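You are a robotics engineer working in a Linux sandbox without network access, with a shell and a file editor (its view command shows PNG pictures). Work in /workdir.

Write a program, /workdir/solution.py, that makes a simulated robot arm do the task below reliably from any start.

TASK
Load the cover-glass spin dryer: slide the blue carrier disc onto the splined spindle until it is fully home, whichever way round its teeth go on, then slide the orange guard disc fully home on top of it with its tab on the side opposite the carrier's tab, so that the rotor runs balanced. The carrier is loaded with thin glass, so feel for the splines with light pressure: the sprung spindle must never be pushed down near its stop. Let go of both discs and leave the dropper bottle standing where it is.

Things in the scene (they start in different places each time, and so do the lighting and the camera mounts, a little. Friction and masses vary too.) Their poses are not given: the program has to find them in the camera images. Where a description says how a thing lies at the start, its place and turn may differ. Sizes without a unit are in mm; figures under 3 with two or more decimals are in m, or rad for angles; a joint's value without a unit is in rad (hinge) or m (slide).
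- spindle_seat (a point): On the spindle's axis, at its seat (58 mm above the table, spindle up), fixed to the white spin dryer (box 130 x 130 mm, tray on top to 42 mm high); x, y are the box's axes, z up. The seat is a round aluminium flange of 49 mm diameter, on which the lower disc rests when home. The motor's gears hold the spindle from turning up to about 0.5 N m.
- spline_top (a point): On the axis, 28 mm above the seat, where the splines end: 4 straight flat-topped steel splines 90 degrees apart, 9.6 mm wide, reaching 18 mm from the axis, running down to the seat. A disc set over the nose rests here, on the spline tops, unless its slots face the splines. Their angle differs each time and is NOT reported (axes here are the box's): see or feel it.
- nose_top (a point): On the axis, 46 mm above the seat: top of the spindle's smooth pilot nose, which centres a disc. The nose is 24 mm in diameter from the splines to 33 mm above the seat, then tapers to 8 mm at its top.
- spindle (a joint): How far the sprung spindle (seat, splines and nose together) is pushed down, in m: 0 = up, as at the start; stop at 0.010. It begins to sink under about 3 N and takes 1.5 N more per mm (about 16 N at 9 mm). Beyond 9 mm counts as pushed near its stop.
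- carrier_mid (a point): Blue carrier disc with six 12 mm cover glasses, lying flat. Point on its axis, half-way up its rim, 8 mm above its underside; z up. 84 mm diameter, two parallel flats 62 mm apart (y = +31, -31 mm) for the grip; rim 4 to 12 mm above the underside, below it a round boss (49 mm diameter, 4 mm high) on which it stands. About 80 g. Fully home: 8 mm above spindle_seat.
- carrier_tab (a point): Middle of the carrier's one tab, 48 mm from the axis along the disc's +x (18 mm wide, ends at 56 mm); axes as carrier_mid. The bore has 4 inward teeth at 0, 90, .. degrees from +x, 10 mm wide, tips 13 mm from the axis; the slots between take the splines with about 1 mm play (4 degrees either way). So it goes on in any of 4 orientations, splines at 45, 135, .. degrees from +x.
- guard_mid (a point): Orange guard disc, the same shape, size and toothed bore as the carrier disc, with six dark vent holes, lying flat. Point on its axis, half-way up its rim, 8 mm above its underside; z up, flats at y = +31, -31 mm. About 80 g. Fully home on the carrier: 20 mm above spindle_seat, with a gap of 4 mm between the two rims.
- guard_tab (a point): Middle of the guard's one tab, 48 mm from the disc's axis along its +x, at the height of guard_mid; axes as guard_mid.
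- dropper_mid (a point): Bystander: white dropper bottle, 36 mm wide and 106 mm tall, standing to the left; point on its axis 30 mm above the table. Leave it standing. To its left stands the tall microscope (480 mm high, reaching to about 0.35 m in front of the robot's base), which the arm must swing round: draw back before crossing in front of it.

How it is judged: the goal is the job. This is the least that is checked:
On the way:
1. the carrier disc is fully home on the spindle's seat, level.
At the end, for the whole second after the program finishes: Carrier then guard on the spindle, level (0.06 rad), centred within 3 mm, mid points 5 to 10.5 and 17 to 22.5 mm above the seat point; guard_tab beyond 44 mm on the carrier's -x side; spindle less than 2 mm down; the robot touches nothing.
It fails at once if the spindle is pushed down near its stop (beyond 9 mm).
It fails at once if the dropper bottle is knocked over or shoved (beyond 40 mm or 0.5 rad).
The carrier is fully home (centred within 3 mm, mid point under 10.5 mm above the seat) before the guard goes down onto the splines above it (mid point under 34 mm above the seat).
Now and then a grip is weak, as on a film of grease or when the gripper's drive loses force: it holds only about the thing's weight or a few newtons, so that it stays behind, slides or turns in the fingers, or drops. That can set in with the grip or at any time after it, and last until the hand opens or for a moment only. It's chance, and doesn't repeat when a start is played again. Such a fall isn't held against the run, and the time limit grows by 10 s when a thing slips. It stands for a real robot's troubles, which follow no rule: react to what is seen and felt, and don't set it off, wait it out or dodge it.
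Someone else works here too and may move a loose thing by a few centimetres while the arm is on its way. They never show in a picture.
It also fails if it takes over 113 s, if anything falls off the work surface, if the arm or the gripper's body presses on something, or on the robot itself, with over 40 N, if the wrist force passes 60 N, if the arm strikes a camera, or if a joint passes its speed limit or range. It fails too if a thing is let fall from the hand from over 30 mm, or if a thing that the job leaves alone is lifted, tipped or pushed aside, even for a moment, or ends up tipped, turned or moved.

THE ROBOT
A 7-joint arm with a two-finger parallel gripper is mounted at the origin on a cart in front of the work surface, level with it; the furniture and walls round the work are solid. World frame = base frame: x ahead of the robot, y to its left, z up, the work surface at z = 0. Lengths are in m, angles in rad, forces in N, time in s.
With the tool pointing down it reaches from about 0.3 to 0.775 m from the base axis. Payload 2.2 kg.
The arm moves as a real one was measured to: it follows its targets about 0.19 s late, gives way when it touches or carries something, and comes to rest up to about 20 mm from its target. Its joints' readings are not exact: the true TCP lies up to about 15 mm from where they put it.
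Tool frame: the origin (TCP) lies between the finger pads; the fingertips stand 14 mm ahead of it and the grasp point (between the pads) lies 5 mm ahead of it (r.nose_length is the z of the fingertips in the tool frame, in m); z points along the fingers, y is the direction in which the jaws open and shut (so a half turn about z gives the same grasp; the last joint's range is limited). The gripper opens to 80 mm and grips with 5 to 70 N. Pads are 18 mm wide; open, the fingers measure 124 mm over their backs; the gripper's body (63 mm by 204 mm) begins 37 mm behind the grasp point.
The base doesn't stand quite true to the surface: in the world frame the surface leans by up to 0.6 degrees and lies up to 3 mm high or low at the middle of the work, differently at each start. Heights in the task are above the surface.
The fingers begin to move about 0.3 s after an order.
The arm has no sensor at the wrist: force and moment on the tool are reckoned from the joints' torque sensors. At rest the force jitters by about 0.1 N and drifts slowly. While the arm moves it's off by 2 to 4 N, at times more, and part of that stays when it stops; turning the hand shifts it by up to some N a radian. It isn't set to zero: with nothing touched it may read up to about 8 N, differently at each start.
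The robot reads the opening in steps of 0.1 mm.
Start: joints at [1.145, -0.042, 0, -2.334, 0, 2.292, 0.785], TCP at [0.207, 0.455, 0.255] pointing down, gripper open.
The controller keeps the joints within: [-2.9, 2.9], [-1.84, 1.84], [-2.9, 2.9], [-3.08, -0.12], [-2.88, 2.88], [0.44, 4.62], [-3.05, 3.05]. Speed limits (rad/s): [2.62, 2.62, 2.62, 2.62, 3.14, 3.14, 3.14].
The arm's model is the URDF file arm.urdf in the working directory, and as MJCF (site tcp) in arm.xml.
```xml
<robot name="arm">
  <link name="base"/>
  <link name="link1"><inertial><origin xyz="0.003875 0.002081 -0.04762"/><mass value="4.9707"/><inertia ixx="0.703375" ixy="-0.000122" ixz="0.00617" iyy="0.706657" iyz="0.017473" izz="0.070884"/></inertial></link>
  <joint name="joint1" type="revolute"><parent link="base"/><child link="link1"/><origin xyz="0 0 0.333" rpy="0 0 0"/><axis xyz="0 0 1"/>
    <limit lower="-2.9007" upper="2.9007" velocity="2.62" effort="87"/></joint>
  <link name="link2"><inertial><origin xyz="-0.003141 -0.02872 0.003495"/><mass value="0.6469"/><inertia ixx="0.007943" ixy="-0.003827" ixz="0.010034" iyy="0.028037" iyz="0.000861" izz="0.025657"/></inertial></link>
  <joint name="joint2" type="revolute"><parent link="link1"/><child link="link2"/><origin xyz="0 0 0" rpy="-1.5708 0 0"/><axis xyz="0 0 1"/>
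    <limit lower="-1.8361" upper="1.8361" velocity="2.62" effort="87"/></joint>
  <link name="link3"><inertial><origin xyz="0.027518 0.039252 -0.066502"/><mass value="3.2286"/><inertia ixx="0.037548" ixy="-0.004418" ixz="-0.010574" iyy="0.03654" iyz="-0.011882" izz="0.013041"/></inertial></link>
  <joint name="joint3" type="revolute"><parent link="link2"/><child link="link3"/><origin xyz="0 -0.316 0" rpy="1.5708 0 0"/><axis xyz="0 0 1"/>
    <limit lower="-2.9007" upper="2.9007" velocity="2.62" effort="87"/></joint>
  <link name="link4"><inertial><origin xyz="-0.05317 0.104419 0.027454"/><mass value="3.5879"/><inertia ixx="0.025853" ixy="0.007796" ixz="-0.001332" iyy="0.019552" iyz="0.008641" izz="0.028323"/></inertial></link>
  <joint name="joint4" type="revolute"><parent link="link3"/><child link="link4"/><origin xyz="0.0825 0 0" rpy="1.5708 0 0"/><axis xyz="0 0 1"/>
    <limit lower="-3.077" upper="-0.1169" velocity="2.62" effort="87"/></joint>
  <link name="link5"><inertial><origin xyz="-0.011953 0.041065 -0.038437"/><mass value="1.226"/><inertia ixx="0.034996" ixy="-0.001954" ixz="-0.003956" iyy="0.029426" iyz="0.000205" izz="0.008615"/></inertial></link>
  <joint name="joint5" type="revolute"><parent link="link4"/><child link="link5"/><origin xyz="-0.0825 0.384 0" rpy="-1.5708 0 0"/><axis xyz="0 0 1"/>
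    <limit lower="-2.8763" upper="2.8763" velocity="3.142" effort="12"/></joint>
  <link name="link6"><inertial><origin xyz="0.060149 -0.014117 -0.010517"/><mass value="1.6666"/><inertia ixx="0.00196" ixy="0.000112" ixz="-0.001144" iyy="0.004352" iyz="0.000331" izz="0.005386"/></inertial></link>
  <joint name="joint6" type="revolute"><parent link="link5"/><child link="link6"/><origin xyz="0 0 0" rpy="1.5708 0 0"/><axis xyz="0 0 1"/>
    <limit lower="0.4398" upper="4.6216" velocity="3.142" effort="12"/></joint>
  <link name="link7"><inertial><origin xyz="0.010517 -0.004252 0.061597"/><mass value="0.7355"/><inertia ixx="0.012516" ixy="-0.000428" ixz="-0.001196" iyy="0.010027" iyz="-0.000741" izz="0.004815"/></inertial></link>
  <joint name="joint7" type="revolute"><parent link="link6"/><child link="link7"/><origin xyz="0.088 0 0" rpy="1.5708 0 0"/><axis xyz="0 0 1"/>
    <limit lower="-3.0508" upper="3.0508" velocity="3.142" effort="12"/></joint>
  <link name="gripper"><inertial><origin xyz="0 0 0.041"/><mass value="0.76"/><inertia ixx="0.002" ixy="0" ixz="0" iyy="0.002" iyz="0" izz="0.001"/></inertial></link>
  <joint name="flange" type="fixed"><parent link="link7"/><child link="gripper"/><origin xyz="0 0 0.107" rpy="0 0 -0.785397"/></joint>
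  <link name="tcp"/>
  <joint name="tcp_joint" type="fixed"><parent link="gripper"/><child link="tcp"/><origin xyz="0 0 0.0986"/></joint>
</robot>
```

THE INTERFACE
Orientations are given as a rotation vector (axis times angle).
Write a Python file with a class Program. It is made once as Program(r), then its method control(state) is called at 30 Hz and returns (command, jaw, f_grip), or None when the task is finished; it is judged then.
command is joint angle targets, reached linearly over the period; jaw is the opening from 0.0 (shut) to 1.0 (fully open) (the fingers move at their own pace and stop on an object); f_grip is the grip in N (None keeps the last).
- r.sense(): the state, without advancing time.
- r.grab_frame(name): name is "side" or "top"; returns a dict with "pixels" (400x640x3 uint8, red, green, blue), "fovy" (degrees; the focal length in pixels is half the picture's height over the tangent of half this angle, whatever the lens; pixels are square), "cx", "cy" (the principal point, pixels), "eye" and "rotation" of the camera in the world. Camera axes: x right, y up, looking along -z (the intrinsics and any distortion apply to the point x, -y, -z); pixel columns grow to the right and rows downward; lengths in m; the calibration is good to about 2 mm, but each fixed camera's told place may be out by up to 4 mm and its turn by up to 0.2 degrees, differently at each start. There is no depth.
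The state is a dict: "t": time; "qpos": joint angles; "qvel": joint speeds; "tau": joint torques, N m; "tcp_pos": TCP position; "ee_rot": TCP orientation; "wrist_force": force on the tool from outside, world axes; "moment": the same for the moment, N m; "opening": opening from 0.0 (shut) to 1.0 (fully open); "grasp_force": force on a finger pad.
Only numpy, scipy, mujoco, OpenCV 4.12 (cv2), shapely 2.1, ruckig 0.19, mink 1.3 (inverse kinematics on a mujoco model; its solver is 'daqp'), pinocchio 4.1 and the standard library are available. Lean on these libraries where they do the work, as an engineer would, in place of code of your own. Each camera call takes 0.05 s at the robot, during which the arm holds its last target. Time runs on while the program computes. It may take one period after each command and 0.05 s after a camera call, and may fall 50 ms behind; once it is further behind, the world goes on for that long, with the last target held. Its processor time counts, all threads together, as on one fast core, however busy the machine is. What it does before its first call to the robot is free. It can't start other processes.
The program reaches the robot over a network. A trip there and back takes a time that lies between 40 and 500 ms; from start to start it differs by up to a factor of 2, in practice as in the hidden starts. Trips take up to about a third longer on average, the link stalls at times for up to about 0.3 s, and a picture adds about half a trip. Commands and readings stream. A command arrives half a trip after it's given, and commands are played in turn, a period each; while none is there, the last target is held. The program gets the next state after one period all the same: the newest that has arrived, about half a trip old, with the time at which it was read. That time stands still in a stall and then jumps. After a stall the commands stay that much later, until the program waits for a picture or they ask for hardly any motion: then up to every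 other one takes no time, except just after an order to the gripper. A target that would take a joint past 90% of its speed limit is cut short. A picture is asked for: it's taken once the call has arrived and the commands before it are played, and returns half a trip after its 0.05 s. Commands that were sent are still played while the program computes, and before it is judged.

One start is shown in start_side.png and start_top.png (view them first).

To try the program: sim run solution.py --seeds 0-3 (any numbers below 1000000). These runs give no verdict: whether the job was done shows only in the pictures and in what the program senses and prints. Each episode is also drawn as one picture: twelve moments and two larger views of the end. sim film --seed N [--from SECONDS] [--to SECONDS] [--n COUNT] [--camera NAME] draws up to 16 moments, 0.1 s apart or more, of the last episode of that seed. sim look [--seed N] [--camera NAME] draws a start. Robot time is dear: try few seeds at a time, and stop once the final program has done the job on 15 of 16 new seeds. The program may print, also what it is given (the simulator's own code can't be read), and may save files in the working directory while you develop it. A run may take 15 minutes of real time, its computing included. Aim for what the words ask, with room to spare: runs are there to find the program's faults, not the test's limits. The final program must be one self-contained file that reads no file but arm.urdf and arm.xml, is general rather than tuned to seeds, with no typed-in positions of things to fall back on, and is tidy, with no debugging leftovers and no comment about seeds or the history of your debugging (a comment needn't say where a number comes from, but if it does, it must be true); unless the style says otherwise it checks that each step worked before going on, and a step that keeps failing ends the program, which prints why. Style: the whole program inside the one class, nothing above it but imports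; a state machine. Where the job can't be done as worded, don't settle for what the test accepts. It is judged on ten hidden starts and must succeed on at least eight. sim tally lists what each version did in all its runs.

View /workdir/start_side.png

View /workdir/start_top.png

```bash
cd /workdir; ls -la; cat arm.xml; sim --help; nproc; python -V
```

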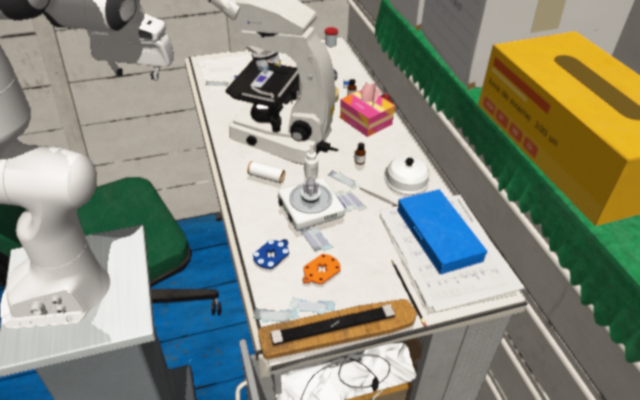

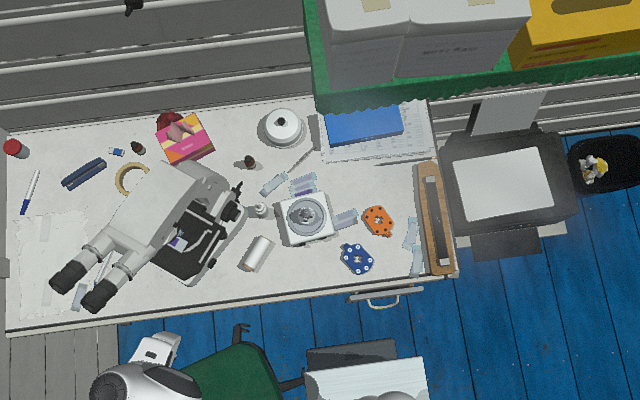

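```text
total 828
drwxr-xr-x  3 agent agent   4096 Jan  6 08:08 .
drwxr-xr-x 23 root  root    4096 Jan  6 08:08 ..
-rw-r--r--  1 agent agent   3568 Jan  1  1970 arm.urdf
-rw-r--r--  1 agent agent   2538 Jan  1  1970 arm.xml
drwxr-xr-x  2 agent agent   4096 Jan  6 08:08 pics
-rw-r--r--  1 agent agent 348881 Jan  1  1970 start_side.png
-rw-r--r--  1 agent agent 472101 Jan  1  1970 start_top.png
<mujoco model="arm">
  <compiler angle="radian" eulerseq="XYZ"/>
  <worldbody>
    <body name="link1" pos="0 0 0.333" euler="0 0 0">
      <joint name="joint1" axis="0 0 1" range="-2.9007 2.9007" armature="0.161"/>
      <inertial pos="0.003875 0.002081 -0.04762" mass="4.9707" fullinertia="0.703375 0.706657 0.070884 -0.000122 0.00617 0.017473"/>
      <body name="link2" pos="0 0 0" euler="-1.5708 0 0">
        <joint name="joint2" axis="0 0 1" range="-1.8361 1.8361" armature="0.236"/>
        <inertial pos="-0.003141 -0.02872 0.003495" mass="0.6469" fullinertia="0.007943 0.028037 0.025657 -0.003827 0.010034 0.000861"/>
        <body name="link3" pos="0 -0.316 0" euler="1.5708 0 0">
          <joint name="joint3" axis="0 0 1" range="-2.9007 2.9007" armature="0.154"/>
          <inertial pos="0.027518 0.039252 -0.066502" mass="3.2286" fullinertia="0.037548 0.03654 0.013041 -0.004418 -0.010574 -0.011882"/>
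          <body name="link4" pos="0.0825 0 0" euler="1.5708 0 0">
            <joint name="joint4" axis="0 0 1" range="-3.077 -0.1169" armature="0.104"/>
            <inertial pos="-0.05317 0.104419 0.027454" mass="3.5879" fullinertia="0.025853 0.019552 0.028323 0.007796 -0.001332 0.008641"/>
            <body name="link5" pos="-0.0825 0.384 0" euler="-1.5708 0 0">
              <joint name="joint5" axis="0 0 1" range="-2.8763 2.8763" armature="0.0567"/>
              <inertial pos="-0.011953 0.041065 -0.038437" mass="1.226" fullinertia="0.034996 0.029426 0.008615 -0.001954 -0.003956 0.000205"/>
              <body name="link6" pos="0 0 0" euler="1.5708 0 0">
                <joint name="joint6" axis="0 0 1" range="0.4398 4.6216" armature="0.0485"/>
                <inertial pos="0.060149 -0.014117 -0.010517" mass="1.6666" fullinertia="0.00196 0.004352 0.005386 0.000112 -0.001144 0.000331"/>
                <body name="link7" pos="0.088 0 0" euler="1.5708 0 0">
                  <joint name="joint7" axis="0 0 1" range="-3.0508 3.0508" armature="0.033"/>
                  <inertial pos="0.010517 -0.004252 0.061597" mass="0.7355" fullinertia="0.012516 0.010027 0.004815 -0.000428 -0.001196 -0.000741"/>
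                  <body name="gripper" pos="0 0 0.107" euler="0 0 -0.785397">
                    <inertial pos="0 0 0.041" mass="0.76" diaginertia="0.002 0.002 0.001"/>
                    <site name="tcp" pos="0 0 0.0986"/>
                  </body>
                </body>
              </body>
            </body>
          </body>
        </body>
      </body>
    </body>
  </worldbody>
</mujoco>usage: sim [-h] {run,look,film,tally} ...

positional arguments:
  {run,look,film,tally}

options:
  -h, --help            show this help message and exit
4
Python 3.13.15
```

```bash
cd /workdir; sim run --help; sim look --help; sim film --help; sim tally; ls pics
python -c "
import cv2,numpy as np
a=cv2.imread('start_top.png')[170:290,240:420];b=cv2.imread('start_side.png')[150:300,220:400]
cv2.imwrite('z.png',np.vstack([cv2.resize(x,None,fx=6,fy=6,interpolation=cv2.INTER_CUBIC) for x in(a,b)]))"
```

View /workdir/z.png

```text
usage: sim run [-h] [--seeds SEEDS] [--film] program

positional arguments:
  program

options:
  -h, --help     show this help message and exit
  --seeds SEEDS
  --film
usage: sim look [-h] [--seed SEED] [--camera CAMERA]

options:
  -h, --help       show this help message and exit
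  --seed SEED
  --camera CAMERA
usage: sim film [-h] [--seed SEED] [--from START] [--to STOP] [--n N]
                [--camera CAMERA]

options:
  -h, --help       show this help message and exit
  --seed SEED
  --from START
  --to STOP
  --n N
  --camera CAMERA
no runs yet
```

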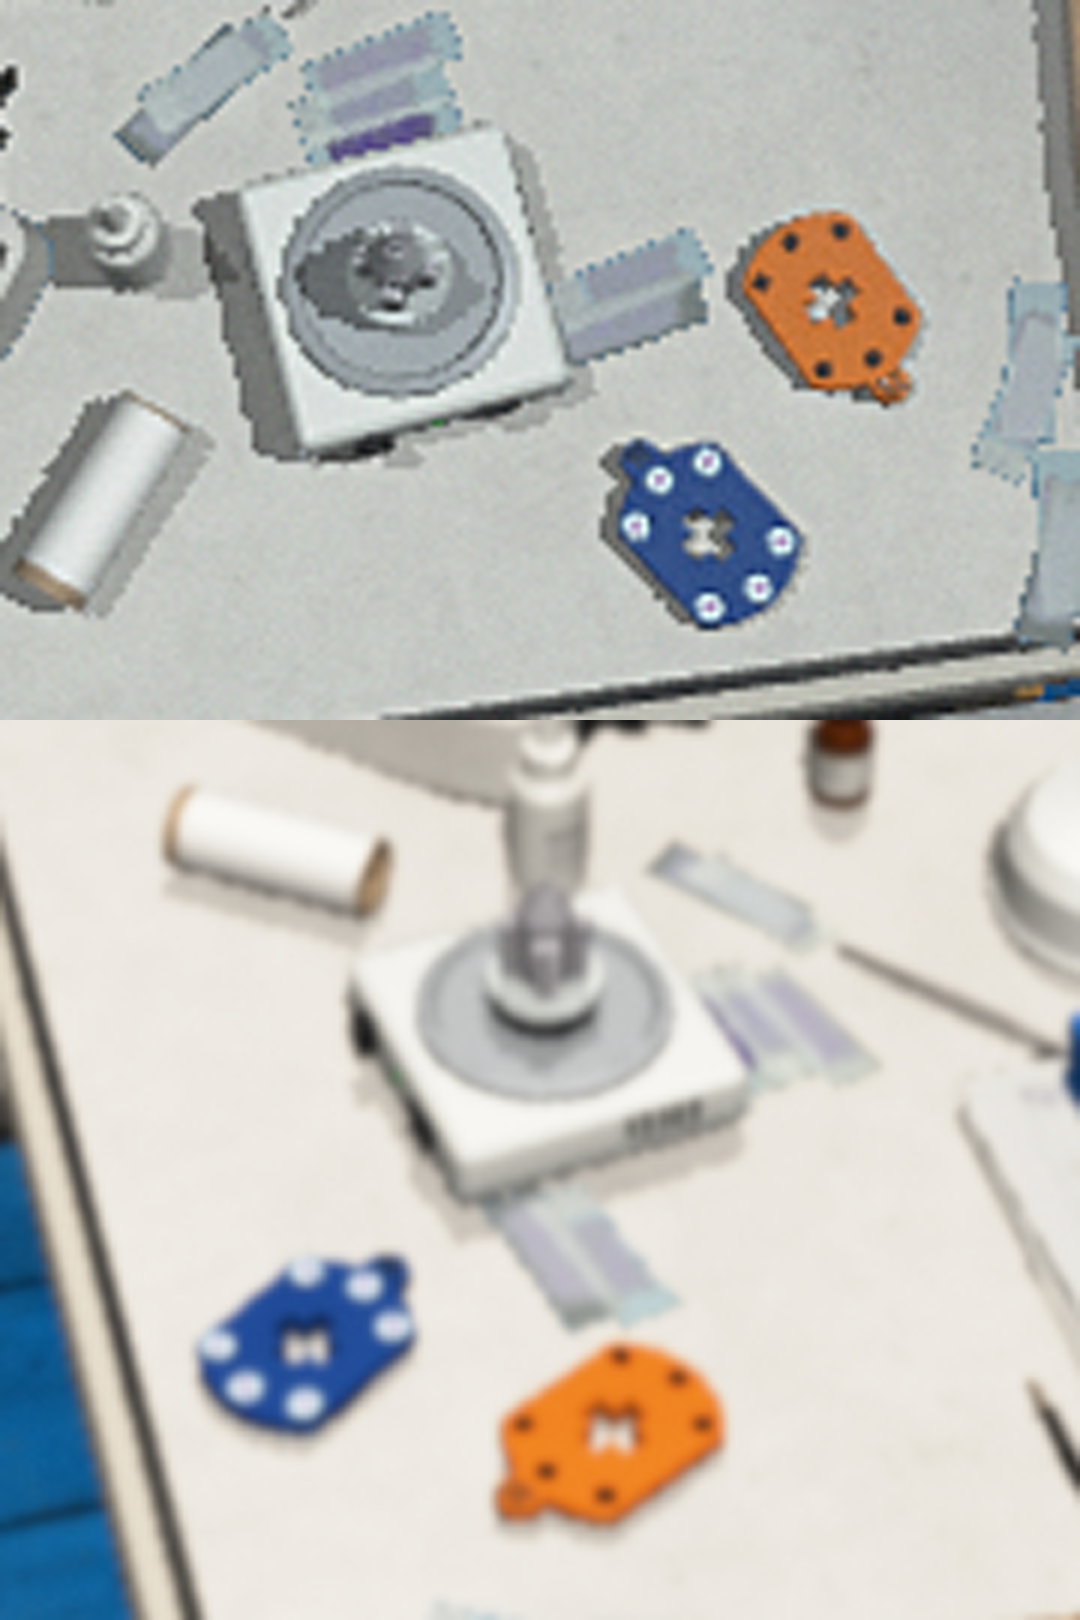

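```bash
cd /workdir; mkdir -p data; cat > grab.py <<'E'
import pickle,time,numpy as np,os
class Program:
    def __init__(s,r):
        s.r=r; print([a for a in dir(r) if not a.startswith('_')], r.nose_length)
    def control(s,st):
        F=[]
        for n in ('top','side','top','side'):
            f=s.r.grab_frame(n); F.append(f); print(n,s.r.sense()['t'])
        for f in F[:2]: print({k:v for k,v in f.items() if k!='pixels'})
        print(st)
        pickle.dump(F,open('data/f_%d.pkl'%int(abs(F[0]['eye'][0])*1e7),'wb'))
E
time sim run grab.py --seeds 0-1; ls data pics
```

```text
seed 0: ran (3.23 s)
  peaks (forces smoothed over 0.04 s; joint_speed as a share of its limit): {'wrist_N': 0.03, 'joint_speed': 0.0}
  printed:
    ['MotionError', 'grab_frame', 'nose_length', 'sense'] 0.0136
    top 0.3333
    side 0.7833
    top 1.2667
    side 1.7917
    {'fovy': 43.25511183575465, 'cx': 322.3058987795794, 'cy': 201.6838275255078, 'eye': array([0.3030621 , 0.08046932, 1.38153152]), 'rotation': array([ 0.16465384, -0.15831727, -1.56830269])}
    {'fovy': 39.56863692650591, 'cx': 313.4373125375528, 'cy': 194.24965720190485, 'eye': array([ 0.26038759, -0.86592142,  0.97414731]), 'rotation': array([ 0.83062009, -0.11782475, -0.31315274])}
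    {'t': 0.0, 'qpos': array([ 1.14489582e+00, -3.90996844e-02,  1.08503591e-04, -2.33369449e+00,
           -1.13607083e-05,  2.29242210e+00,  7.85408326e-01]), 'qvel': array([-0.00244905, -0.00137381, -0.00232058, -0.00029996,  0.00085064,
            0.00390347,  0.00021882]), 'tau': array([  0.69634363, -29.58019472,   0.66646431,  21.22715683,
             0.68950985,   1.66173674,  -0.25126948]), 'tcp_pos': array([0.20652312, 0.45535684, 0.25371108]), 'ee_rot': array([ 2.63966356,  1.70126745, -0.00285673]), 'wrist_force': array([ 2.7612663 ,  3.42278636, -5.6129617 ]), 'moment': array([ 0.41780391, -0.70453263, -0.22543152]), 'grasp_force': 0.0, 'opening': 0.9995031055900622}
seed 1: ran (3.1 s)
  peaks (forces smoothed over 0.04 s; joint_speed as a share of its limit): {'wrist_N': 0.04, 'joint_speed': 0.0}
  printed:
    ['MotionError', 'grab_frame', 'nose_length', 'sense'] 0.0136
    top 0.3
    side 0.7167
    top 1.2083
    side 1.6583
    {'fovy': 43.25511183575465, 'cx': 322.3058987795794, 'cy': 201.6838275255078, 'eye': array([0.31647308, 0.077467  , 1.37778023]), 'rotation': array([ 0.13059565, -0.14158551, -1.585043  ])}
    {'fovy': 39.56863692650591, 'cx': 313.4373125375528, 'cy': 194.24965720190485, 'eye': array([ 0.28603826, -0.8547367 ,  1.00226666]), 'rotation': array([ 0.79201732, -0.10636936, -0.29348694])}
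    {'t': 0.0, 'qpos': array([ 1.14490110e+00, -3.90846879e-02,  1.17951919e-04, -2.33369867e+00,
           -9.87611406e-06,  2.29243797e+00,  7.85397629e-01]), 'qvel': array([-0.0020528 , -0.00059062,  0.00250717,  0.00190792,  0.00128849,
            0.00165665,  0.00107902]), 'tau': array([  0.97824605, -28.05184075,   0.96794471,  23.00539154,
             0.36865785,   3.13550755,  -0.27748847]), 'tcp_pos': array([0.20651648, 0.4553603 , 0.25370318]), 'ee_rot': array([ 2.63964179,  1.70129907, -0.00286173]), 'wrist_force': array([-0.01089401, -4.60657035, -1.48362781]), 'moment': array([-0.21892899,  0.07340485, -0.24703444]), 'grasp_force': 0.0, 'opening': 0.9995031055900622}
2 run
data:
f_3030620.pkl
f_3164730.pkl

pics:

real	0m5.549s
user	0m0.017s
sys	0m0.009s
```

```bash
cd /workdir; rm data/*; cat > grab.py <<'E'
import pickle,time,numpy as np,os
class Program:
    def __init__(s,r):
        s.r=r
    def control(s,st):
        F=[s.r.grab_frame(n) for n in ('top','side')]
        k='data/f_%d.pkl'%int(abs(F[0]['eye'][0])*1e7)
        print(k,s.r.sense()['t'])
        pickle.dump(F,open(k,'wb'))
E
sim run grab.py --seeds 0-23 > g.log; python - <<'E'
import re,os
t=open('g.log').read()
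for s,k,tt in re.findall(r'seed (\d+):.*?(data/\S+) (\S+)',t,re.S): os.rename(k,'data/s%s.pkl'%s); print(s,tt,end='; ')
import pickle,cv2,numpy as np
from scipy.spatial.transform import Rotation as R
def proj(f,P):
    p=(P-f['eye'])@R.from_rotvec(f['rotation']).as_matrix();F=200/np.tan(np.radians(f['fovy'])/2)
    return np.stack([f['cx']+F*p[...,0]/-p[...,2],f['cy']+F*p[...,1]/p[...,2]],-1)
for c in (0,1):
  T=[]
  for s in range(24):
    f=pickle.load(open('data/s%d.pkl'%s,'rb'))[c]
    X,Y=np.meshgrid(np.arange(.8,.3,-.0018),np.arange(.3,-.4,-.0018),indexing='ij')
    u=proj(f,np.stack([X,Y,0*X+.012],-1)).astype(np.float32)
    T.append(cv2.remap(f['pixels'][...,::-1],u[...,0],u[...,1],cv2.INTER_CUBIC))
  cv2.imwrite('z%d.png'%c,np.vstack([np.hstack(T[i:i+4]) for i in range(0,24,4)]))
E
```

View /workdir/z0.png

View /workdir/z1.png

```text
0 0.7833; 1 0.7167; 2 0.975; 3 0.7083; 4 0.9417; 5 0.8917; 6 0.5917; 7 0.7667; 8 0.8917; 9 0.6167; 10 0.9083; 11 0.975; 12 0.7417; 13 0.9583; 14 0.6833; 15 0.7417; 16 0.6333; 17 1.025; 18 0.6833; 19 0.65; 20 0.7; 21 0.9417; 22 0.7333; 23 0.7;
```

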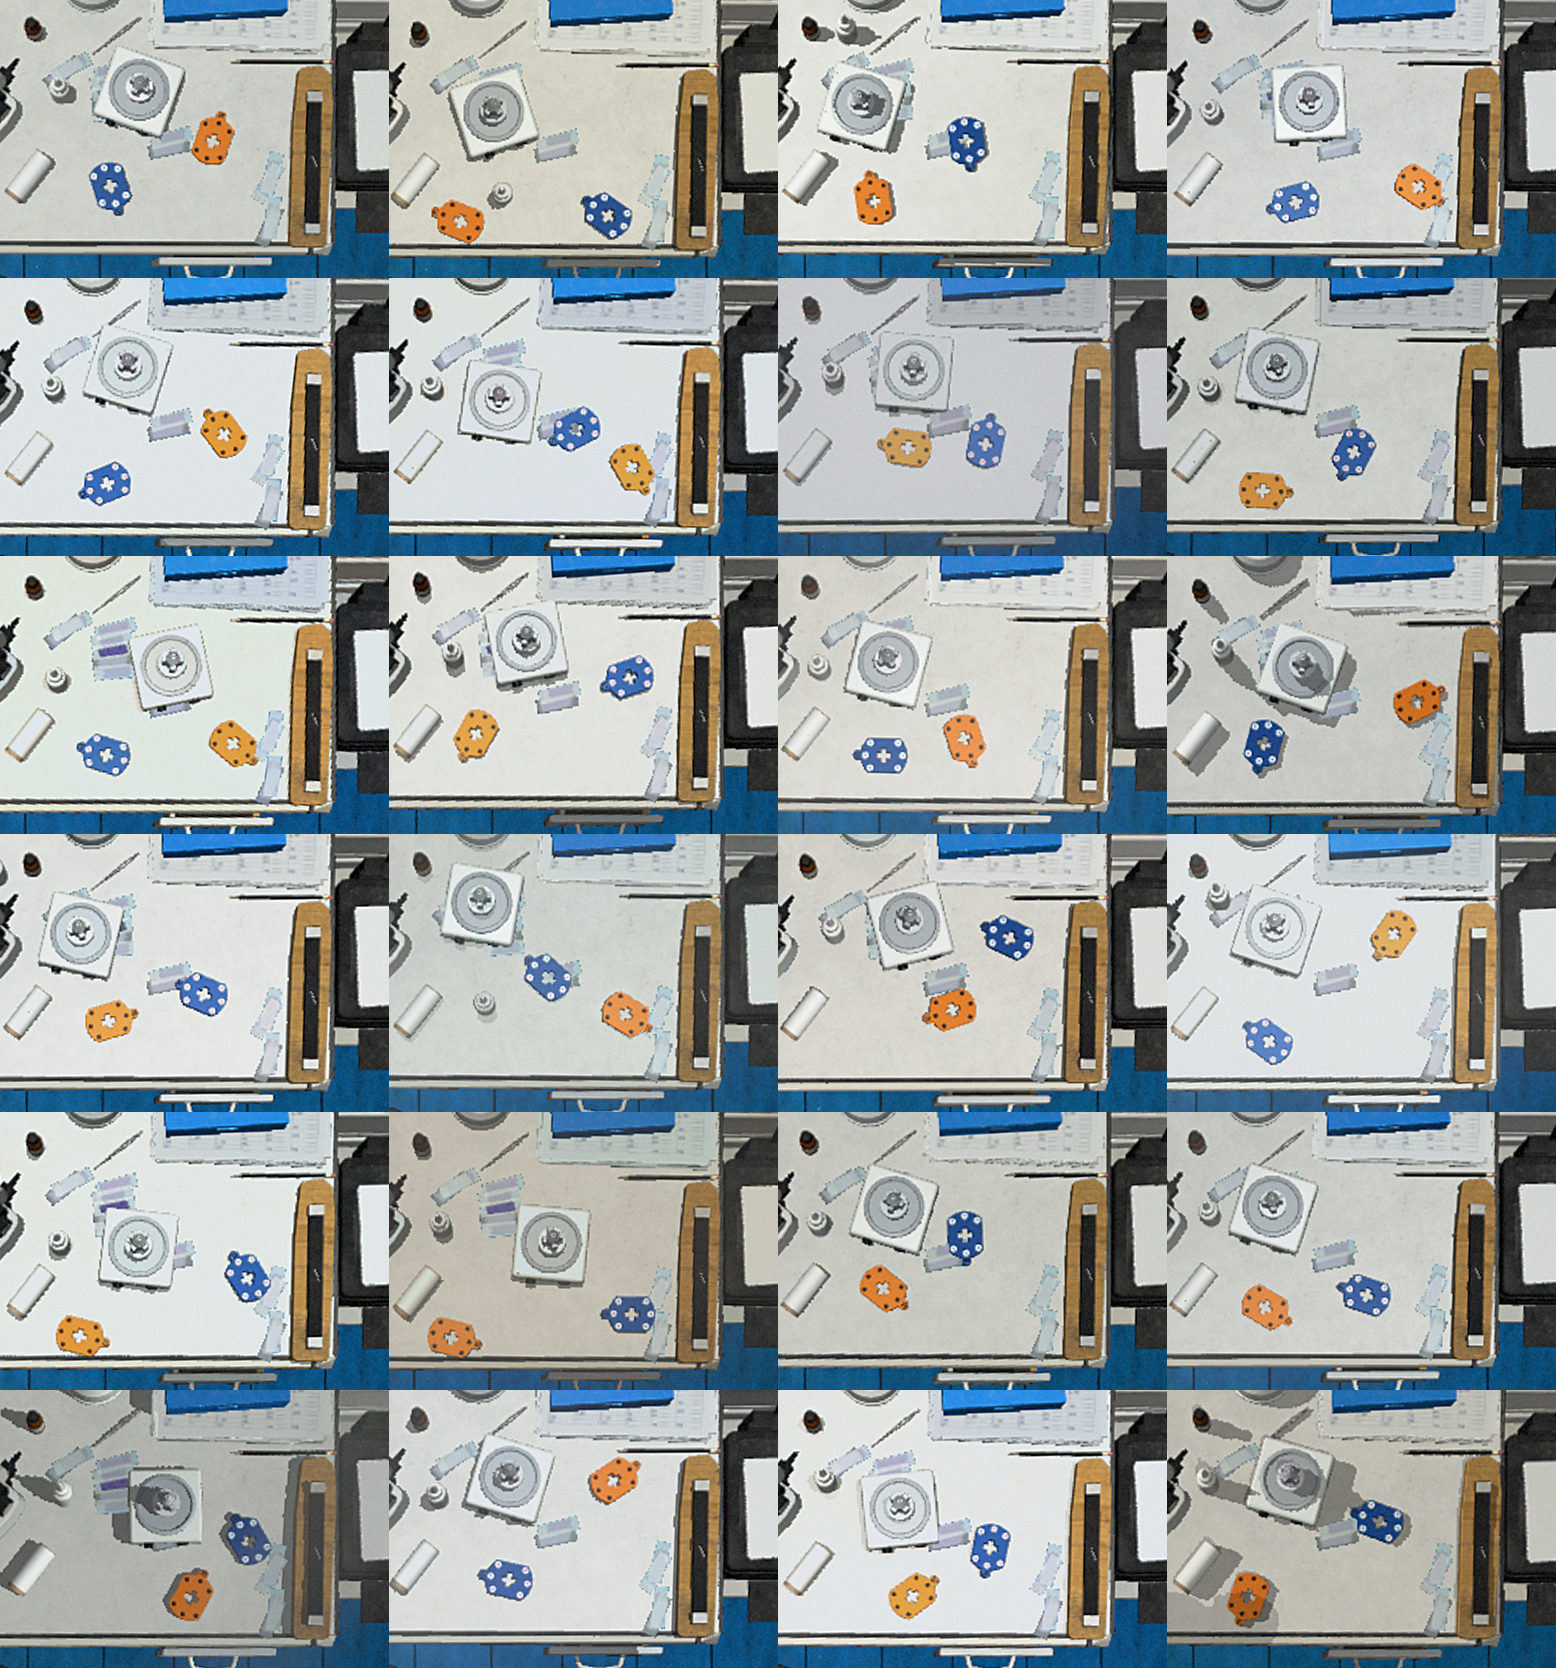

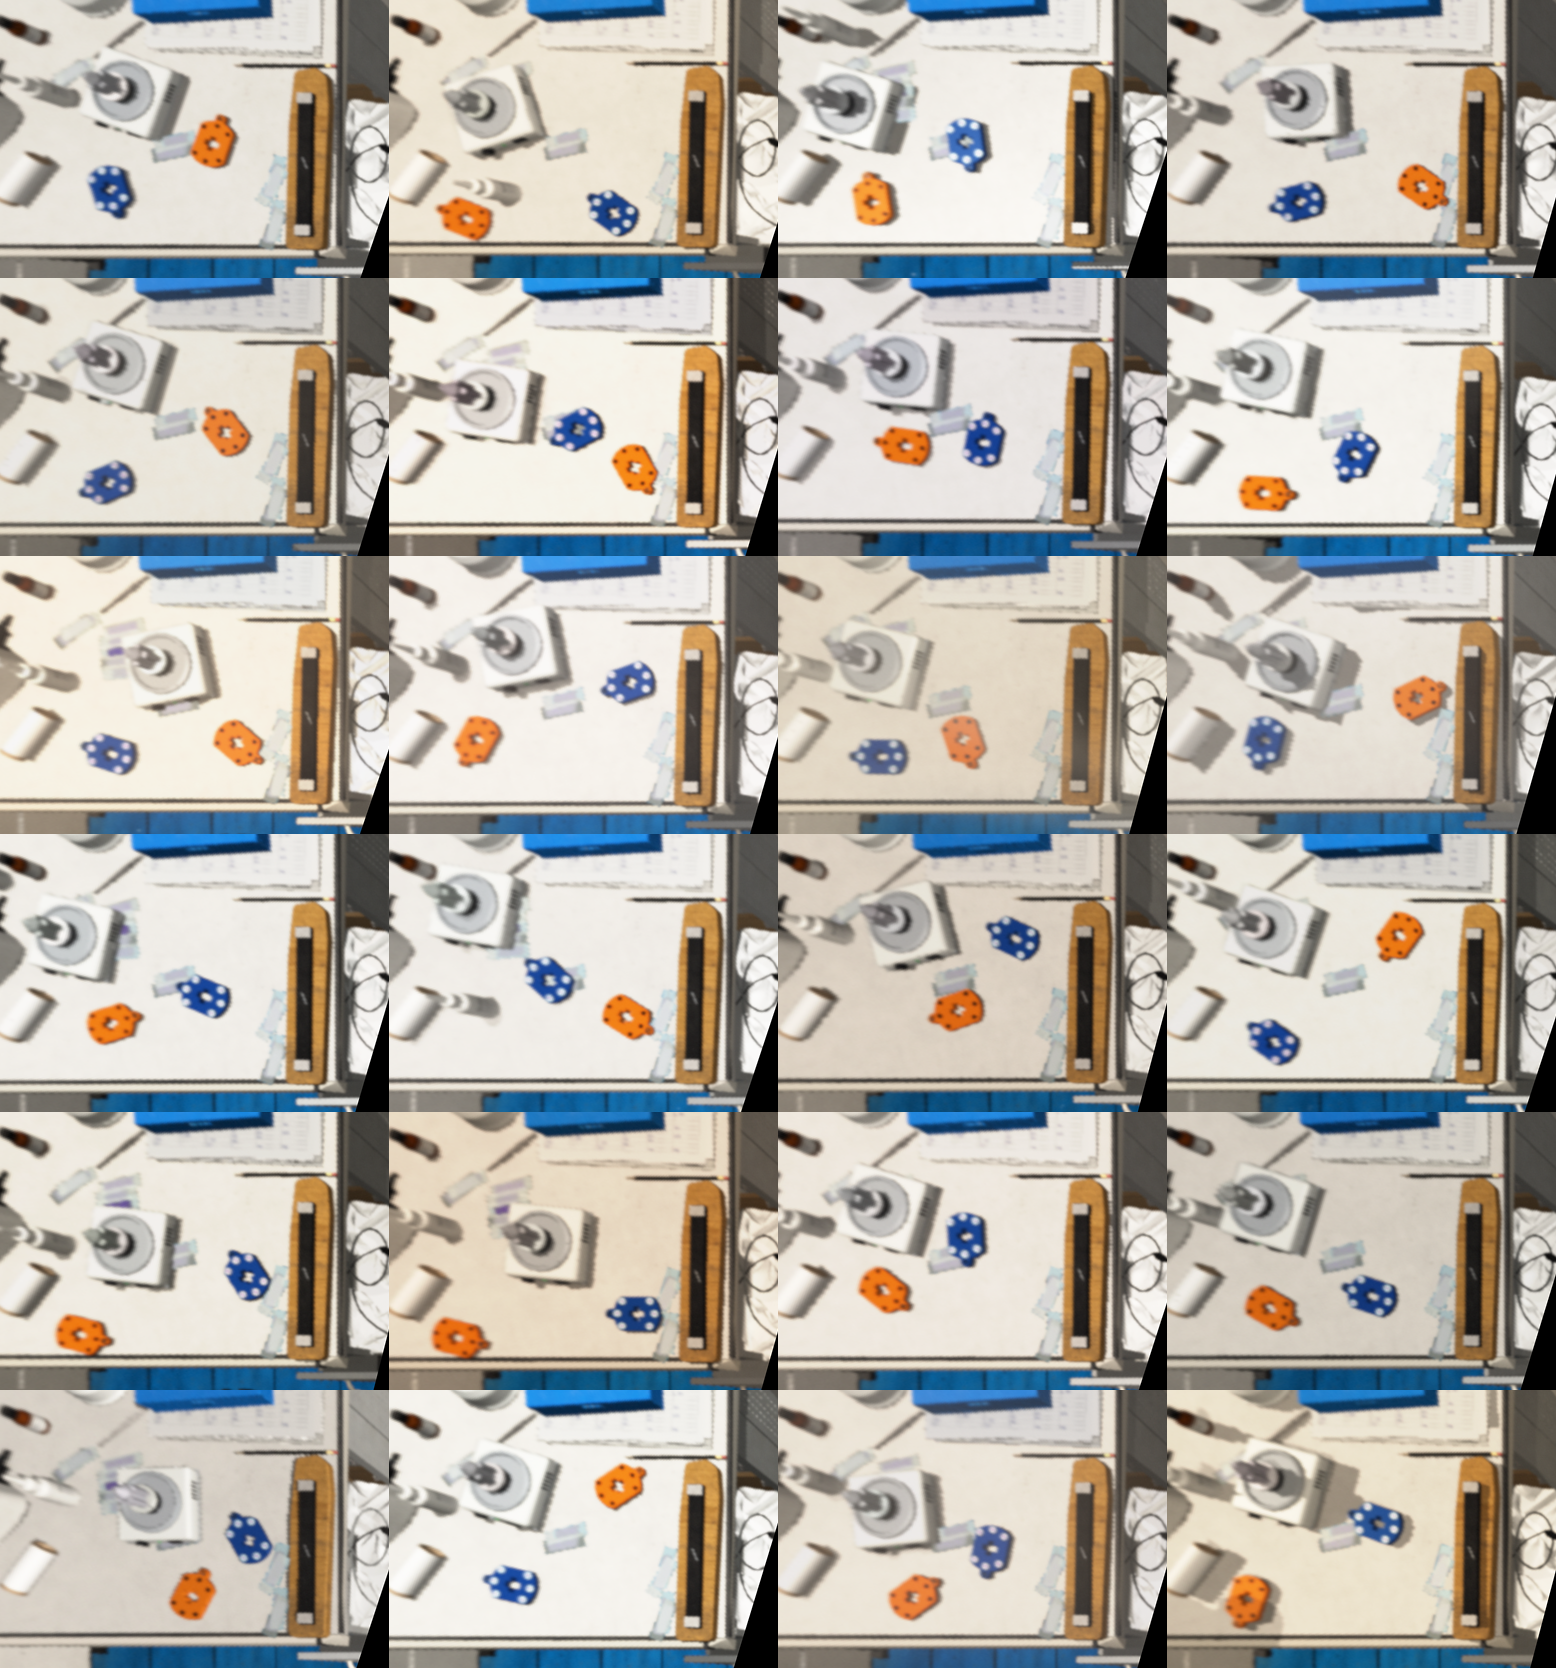

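```bash
cd /workdir; cat > base.txt <<'E'
import pickle,time,numpy as np,mujoco,mink
from ruckig import Ruckig,InputParameter,OutputParameter,Result
from scipy.spatial.transform import Rotation as Rot
class Program:
    def __init__(s,r):
        s.r=r; s.m=mujoco.MjModel.from_xml_path('arm.xml'); s.cfg=mink.Configuration(s.m)
        s.task=mink.FrameTask('tcp','site',1.,1.); s.post=mink.PostureTask(s.m,cost=[0,0,.3,0,0,0,0]); s.post.set_target(np.zeros(7))
        s.g=None; s.log=[]; s.jaw=1.; s.F=[]; s.tag=''; s.dq=np.zeros(7)
    def ik(s,p):
        R=Rot.from_euler('xz',[np.pi,p[3]]).as_matrix()
        s.task.set_target(mink.SE3.from_rotation_and_translation(mink.SO3.from_matrix(R),np.array(p[:3])))
        for _ in range(2): s.cfg.integrate_inplace(mink.solve_ik(s.cfg,[s.task,s.post],1.,'daqp',1e-8),1.)
        return s.cfg.q.copy()
    def move(s,p,v=.3):
        o=Ruckig(4,1/30);i=InputParameter(4);u=OutputParameter(4)
        i.current_position=list(s.p);i.target_position=list(p);i.max_velocity=[v]*3+[1.5];i.max_acceleration=[.8]*3+[4];i.max_jerk=[5]*3+[25]
        while True:
            res=o.update(i,u);u.pass_to_input(i);s.p=np.array(u.new_position);yield
            if res!=Result.Working:break
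    def wait(s,t):
        for _ in range(int(t*30)):yield
    def snap(s):
        s.F.append((s.r.grab_frame('top'),s.r.grab_frame('side'),s.r.sense()))
    def control(s,st):
        s.st=st
        if s.g is None:
            s.cfg.update(st['qpos']); s.p=np.r_[st['tcp_pos'],st['qpos'][0]]; s.g=s.run()
        try: next(s.g)
        except StopIteration:
            pickle.dump((s.log,s.F),open('data/exp.pkl','wb'));return None
        q=s.ik(s.p)+s.dq; s.log.append(dict(st,p=s.p.copy(),q=q,tag=s.tag))
        return q,s.jaw,40.
E
cp base.txt e1.py; cat >> e1.py <<'E'
    def run(s):
        yield from s.move([.2,.27,.28,.9]); yield from s.move([.34,0,.26,0]); yield from s.move([.43,-.06,.12,0]); yield from s.wait(1); s.snap()
        yield from s.move([.43,-.06,.12,1.57]); yield from s.wait(1); s.snap()
        yield from s.move([.58,.03,.16,1.57]); yield from s.wait(1); s.snap()
        yield from s.move([.58,.03,.16,0]); yield from s.wait(1); s.snap()
        s.jaw=0.
        yield from s.move([.43,-.06,.06,0]); yield from s.wait(1); s.snap()
        for d in np.eye(4)*[.015,.015,.015,.1]:
            p=s.p.copy()
            for k in (1,-1,0):
                for w in np.linspace(s.p,p+k*d,30 if k!=-1 else 60): s.p=w; yield
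        yield from s.wait(.5)
        yield from s.move([.43,-.06,-.015,0],.015); yield from s.wait(1); s.snap()
        yield from s.move([.43,-.06,.05,0],.015); yield from s.wait(1)
E
sim run e1.py --seeds 0; cat > pl.py <<'E'
import pickle,numpy as np,cv2
def plot(series,name='z.png',W=1500,H=170):
    rows=[]
    for title,t,Y in series:
        Y=np.array(Y,float).reshape(len(t),-1); im=np.full((H,W,3),255,np.uint8); lo,hi=np.nanmin(Y),np.nanmax(Y); hi+=1e-9
        X=(np.array(t)-t[0])/(t[-1]-t[0])*(W-70)+60
        for v in np.linspace(lo,hi,5):
            y=int(H-15-(v-lo)/(hi-lo)*(H-30)); cv2.line(im,(60,y),(W,y),(225,)*3); cv2.putText(im,'%.3g'%v,(0,y+4),0,.4,(0,0,0))
        stp=1 if t[-1]-t[0]<40 else 2
        for s in range(int(t[0])+1,int(t[-1])+1,stp):
            x=int((s-t[0])/(t[-1]-t[0])*(W-70)+60); cv2.line(im,(x,0),(x,H),(235,)*3); cv2.putText(im,str(s),(x,H-2),0,.35,(0,0,0))
        for k,c in zip(range(Y.shape[1]),[(0,0,255),(0,160,0),(255,0,0),(0,0,0),(200,0,200),(0,160,200),(200,160,0)]):
            cv2.polylines(im,[np.c_[X,H-15-(Y[:,k]-lo)/(hi-lo)*(H-30)].astype(np.int32)],False,c,1,cv2.LINE_AA)
        cv2.putText(im,title,(70,12),0,.5,(0,0,0)); rows.append(im)
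    cv2.imwrite(name,np.vstack(rows))
E
python - <<'E'
from pl import *
L,F=pickle.load(open('data/exp.pkl','rb'));g=lambda k:np.array([l[k] for l in L]);t=g('t')
plot([('p',t,g('p')[:,:3]),('err mm',t,1e3*(g('tcp_pos')-g('p')[:,:3]).clip(-.025,.025)),('qerr',t,(g('qpos')-g('q')).clip(-.05,.05)),('F',t,g('wrist_force')),('M',t,g('moment')),('z',t,g('tcp_pos')[:,2].clip(0,.07)*1e3),('tau7',t,g('tau')[:,[0,2,4,6]])],H=200)
cv2.imwrite('z1.png',np.vstack([np.hstack([cv2.resize(a['pixels'][130:370,200:460,::-1],None,fx=2,fy=2,interpolation=2) for a in (F[i][c] for i in (0,1,2,3))]) for c in (0,1)]))
E
```

View /workdir/z.png

View /workdir/z1.png

```text
seed 0: ran (49.34 s)
  peaks (forces smoothed over 0.04 s; joint_speed as a share of its limit): {'wrist_N': 33.2, 'joint_speed': 0.48}
seed 0 drawn, picture: /workdir/pics/film_27_0.png
1 run
```

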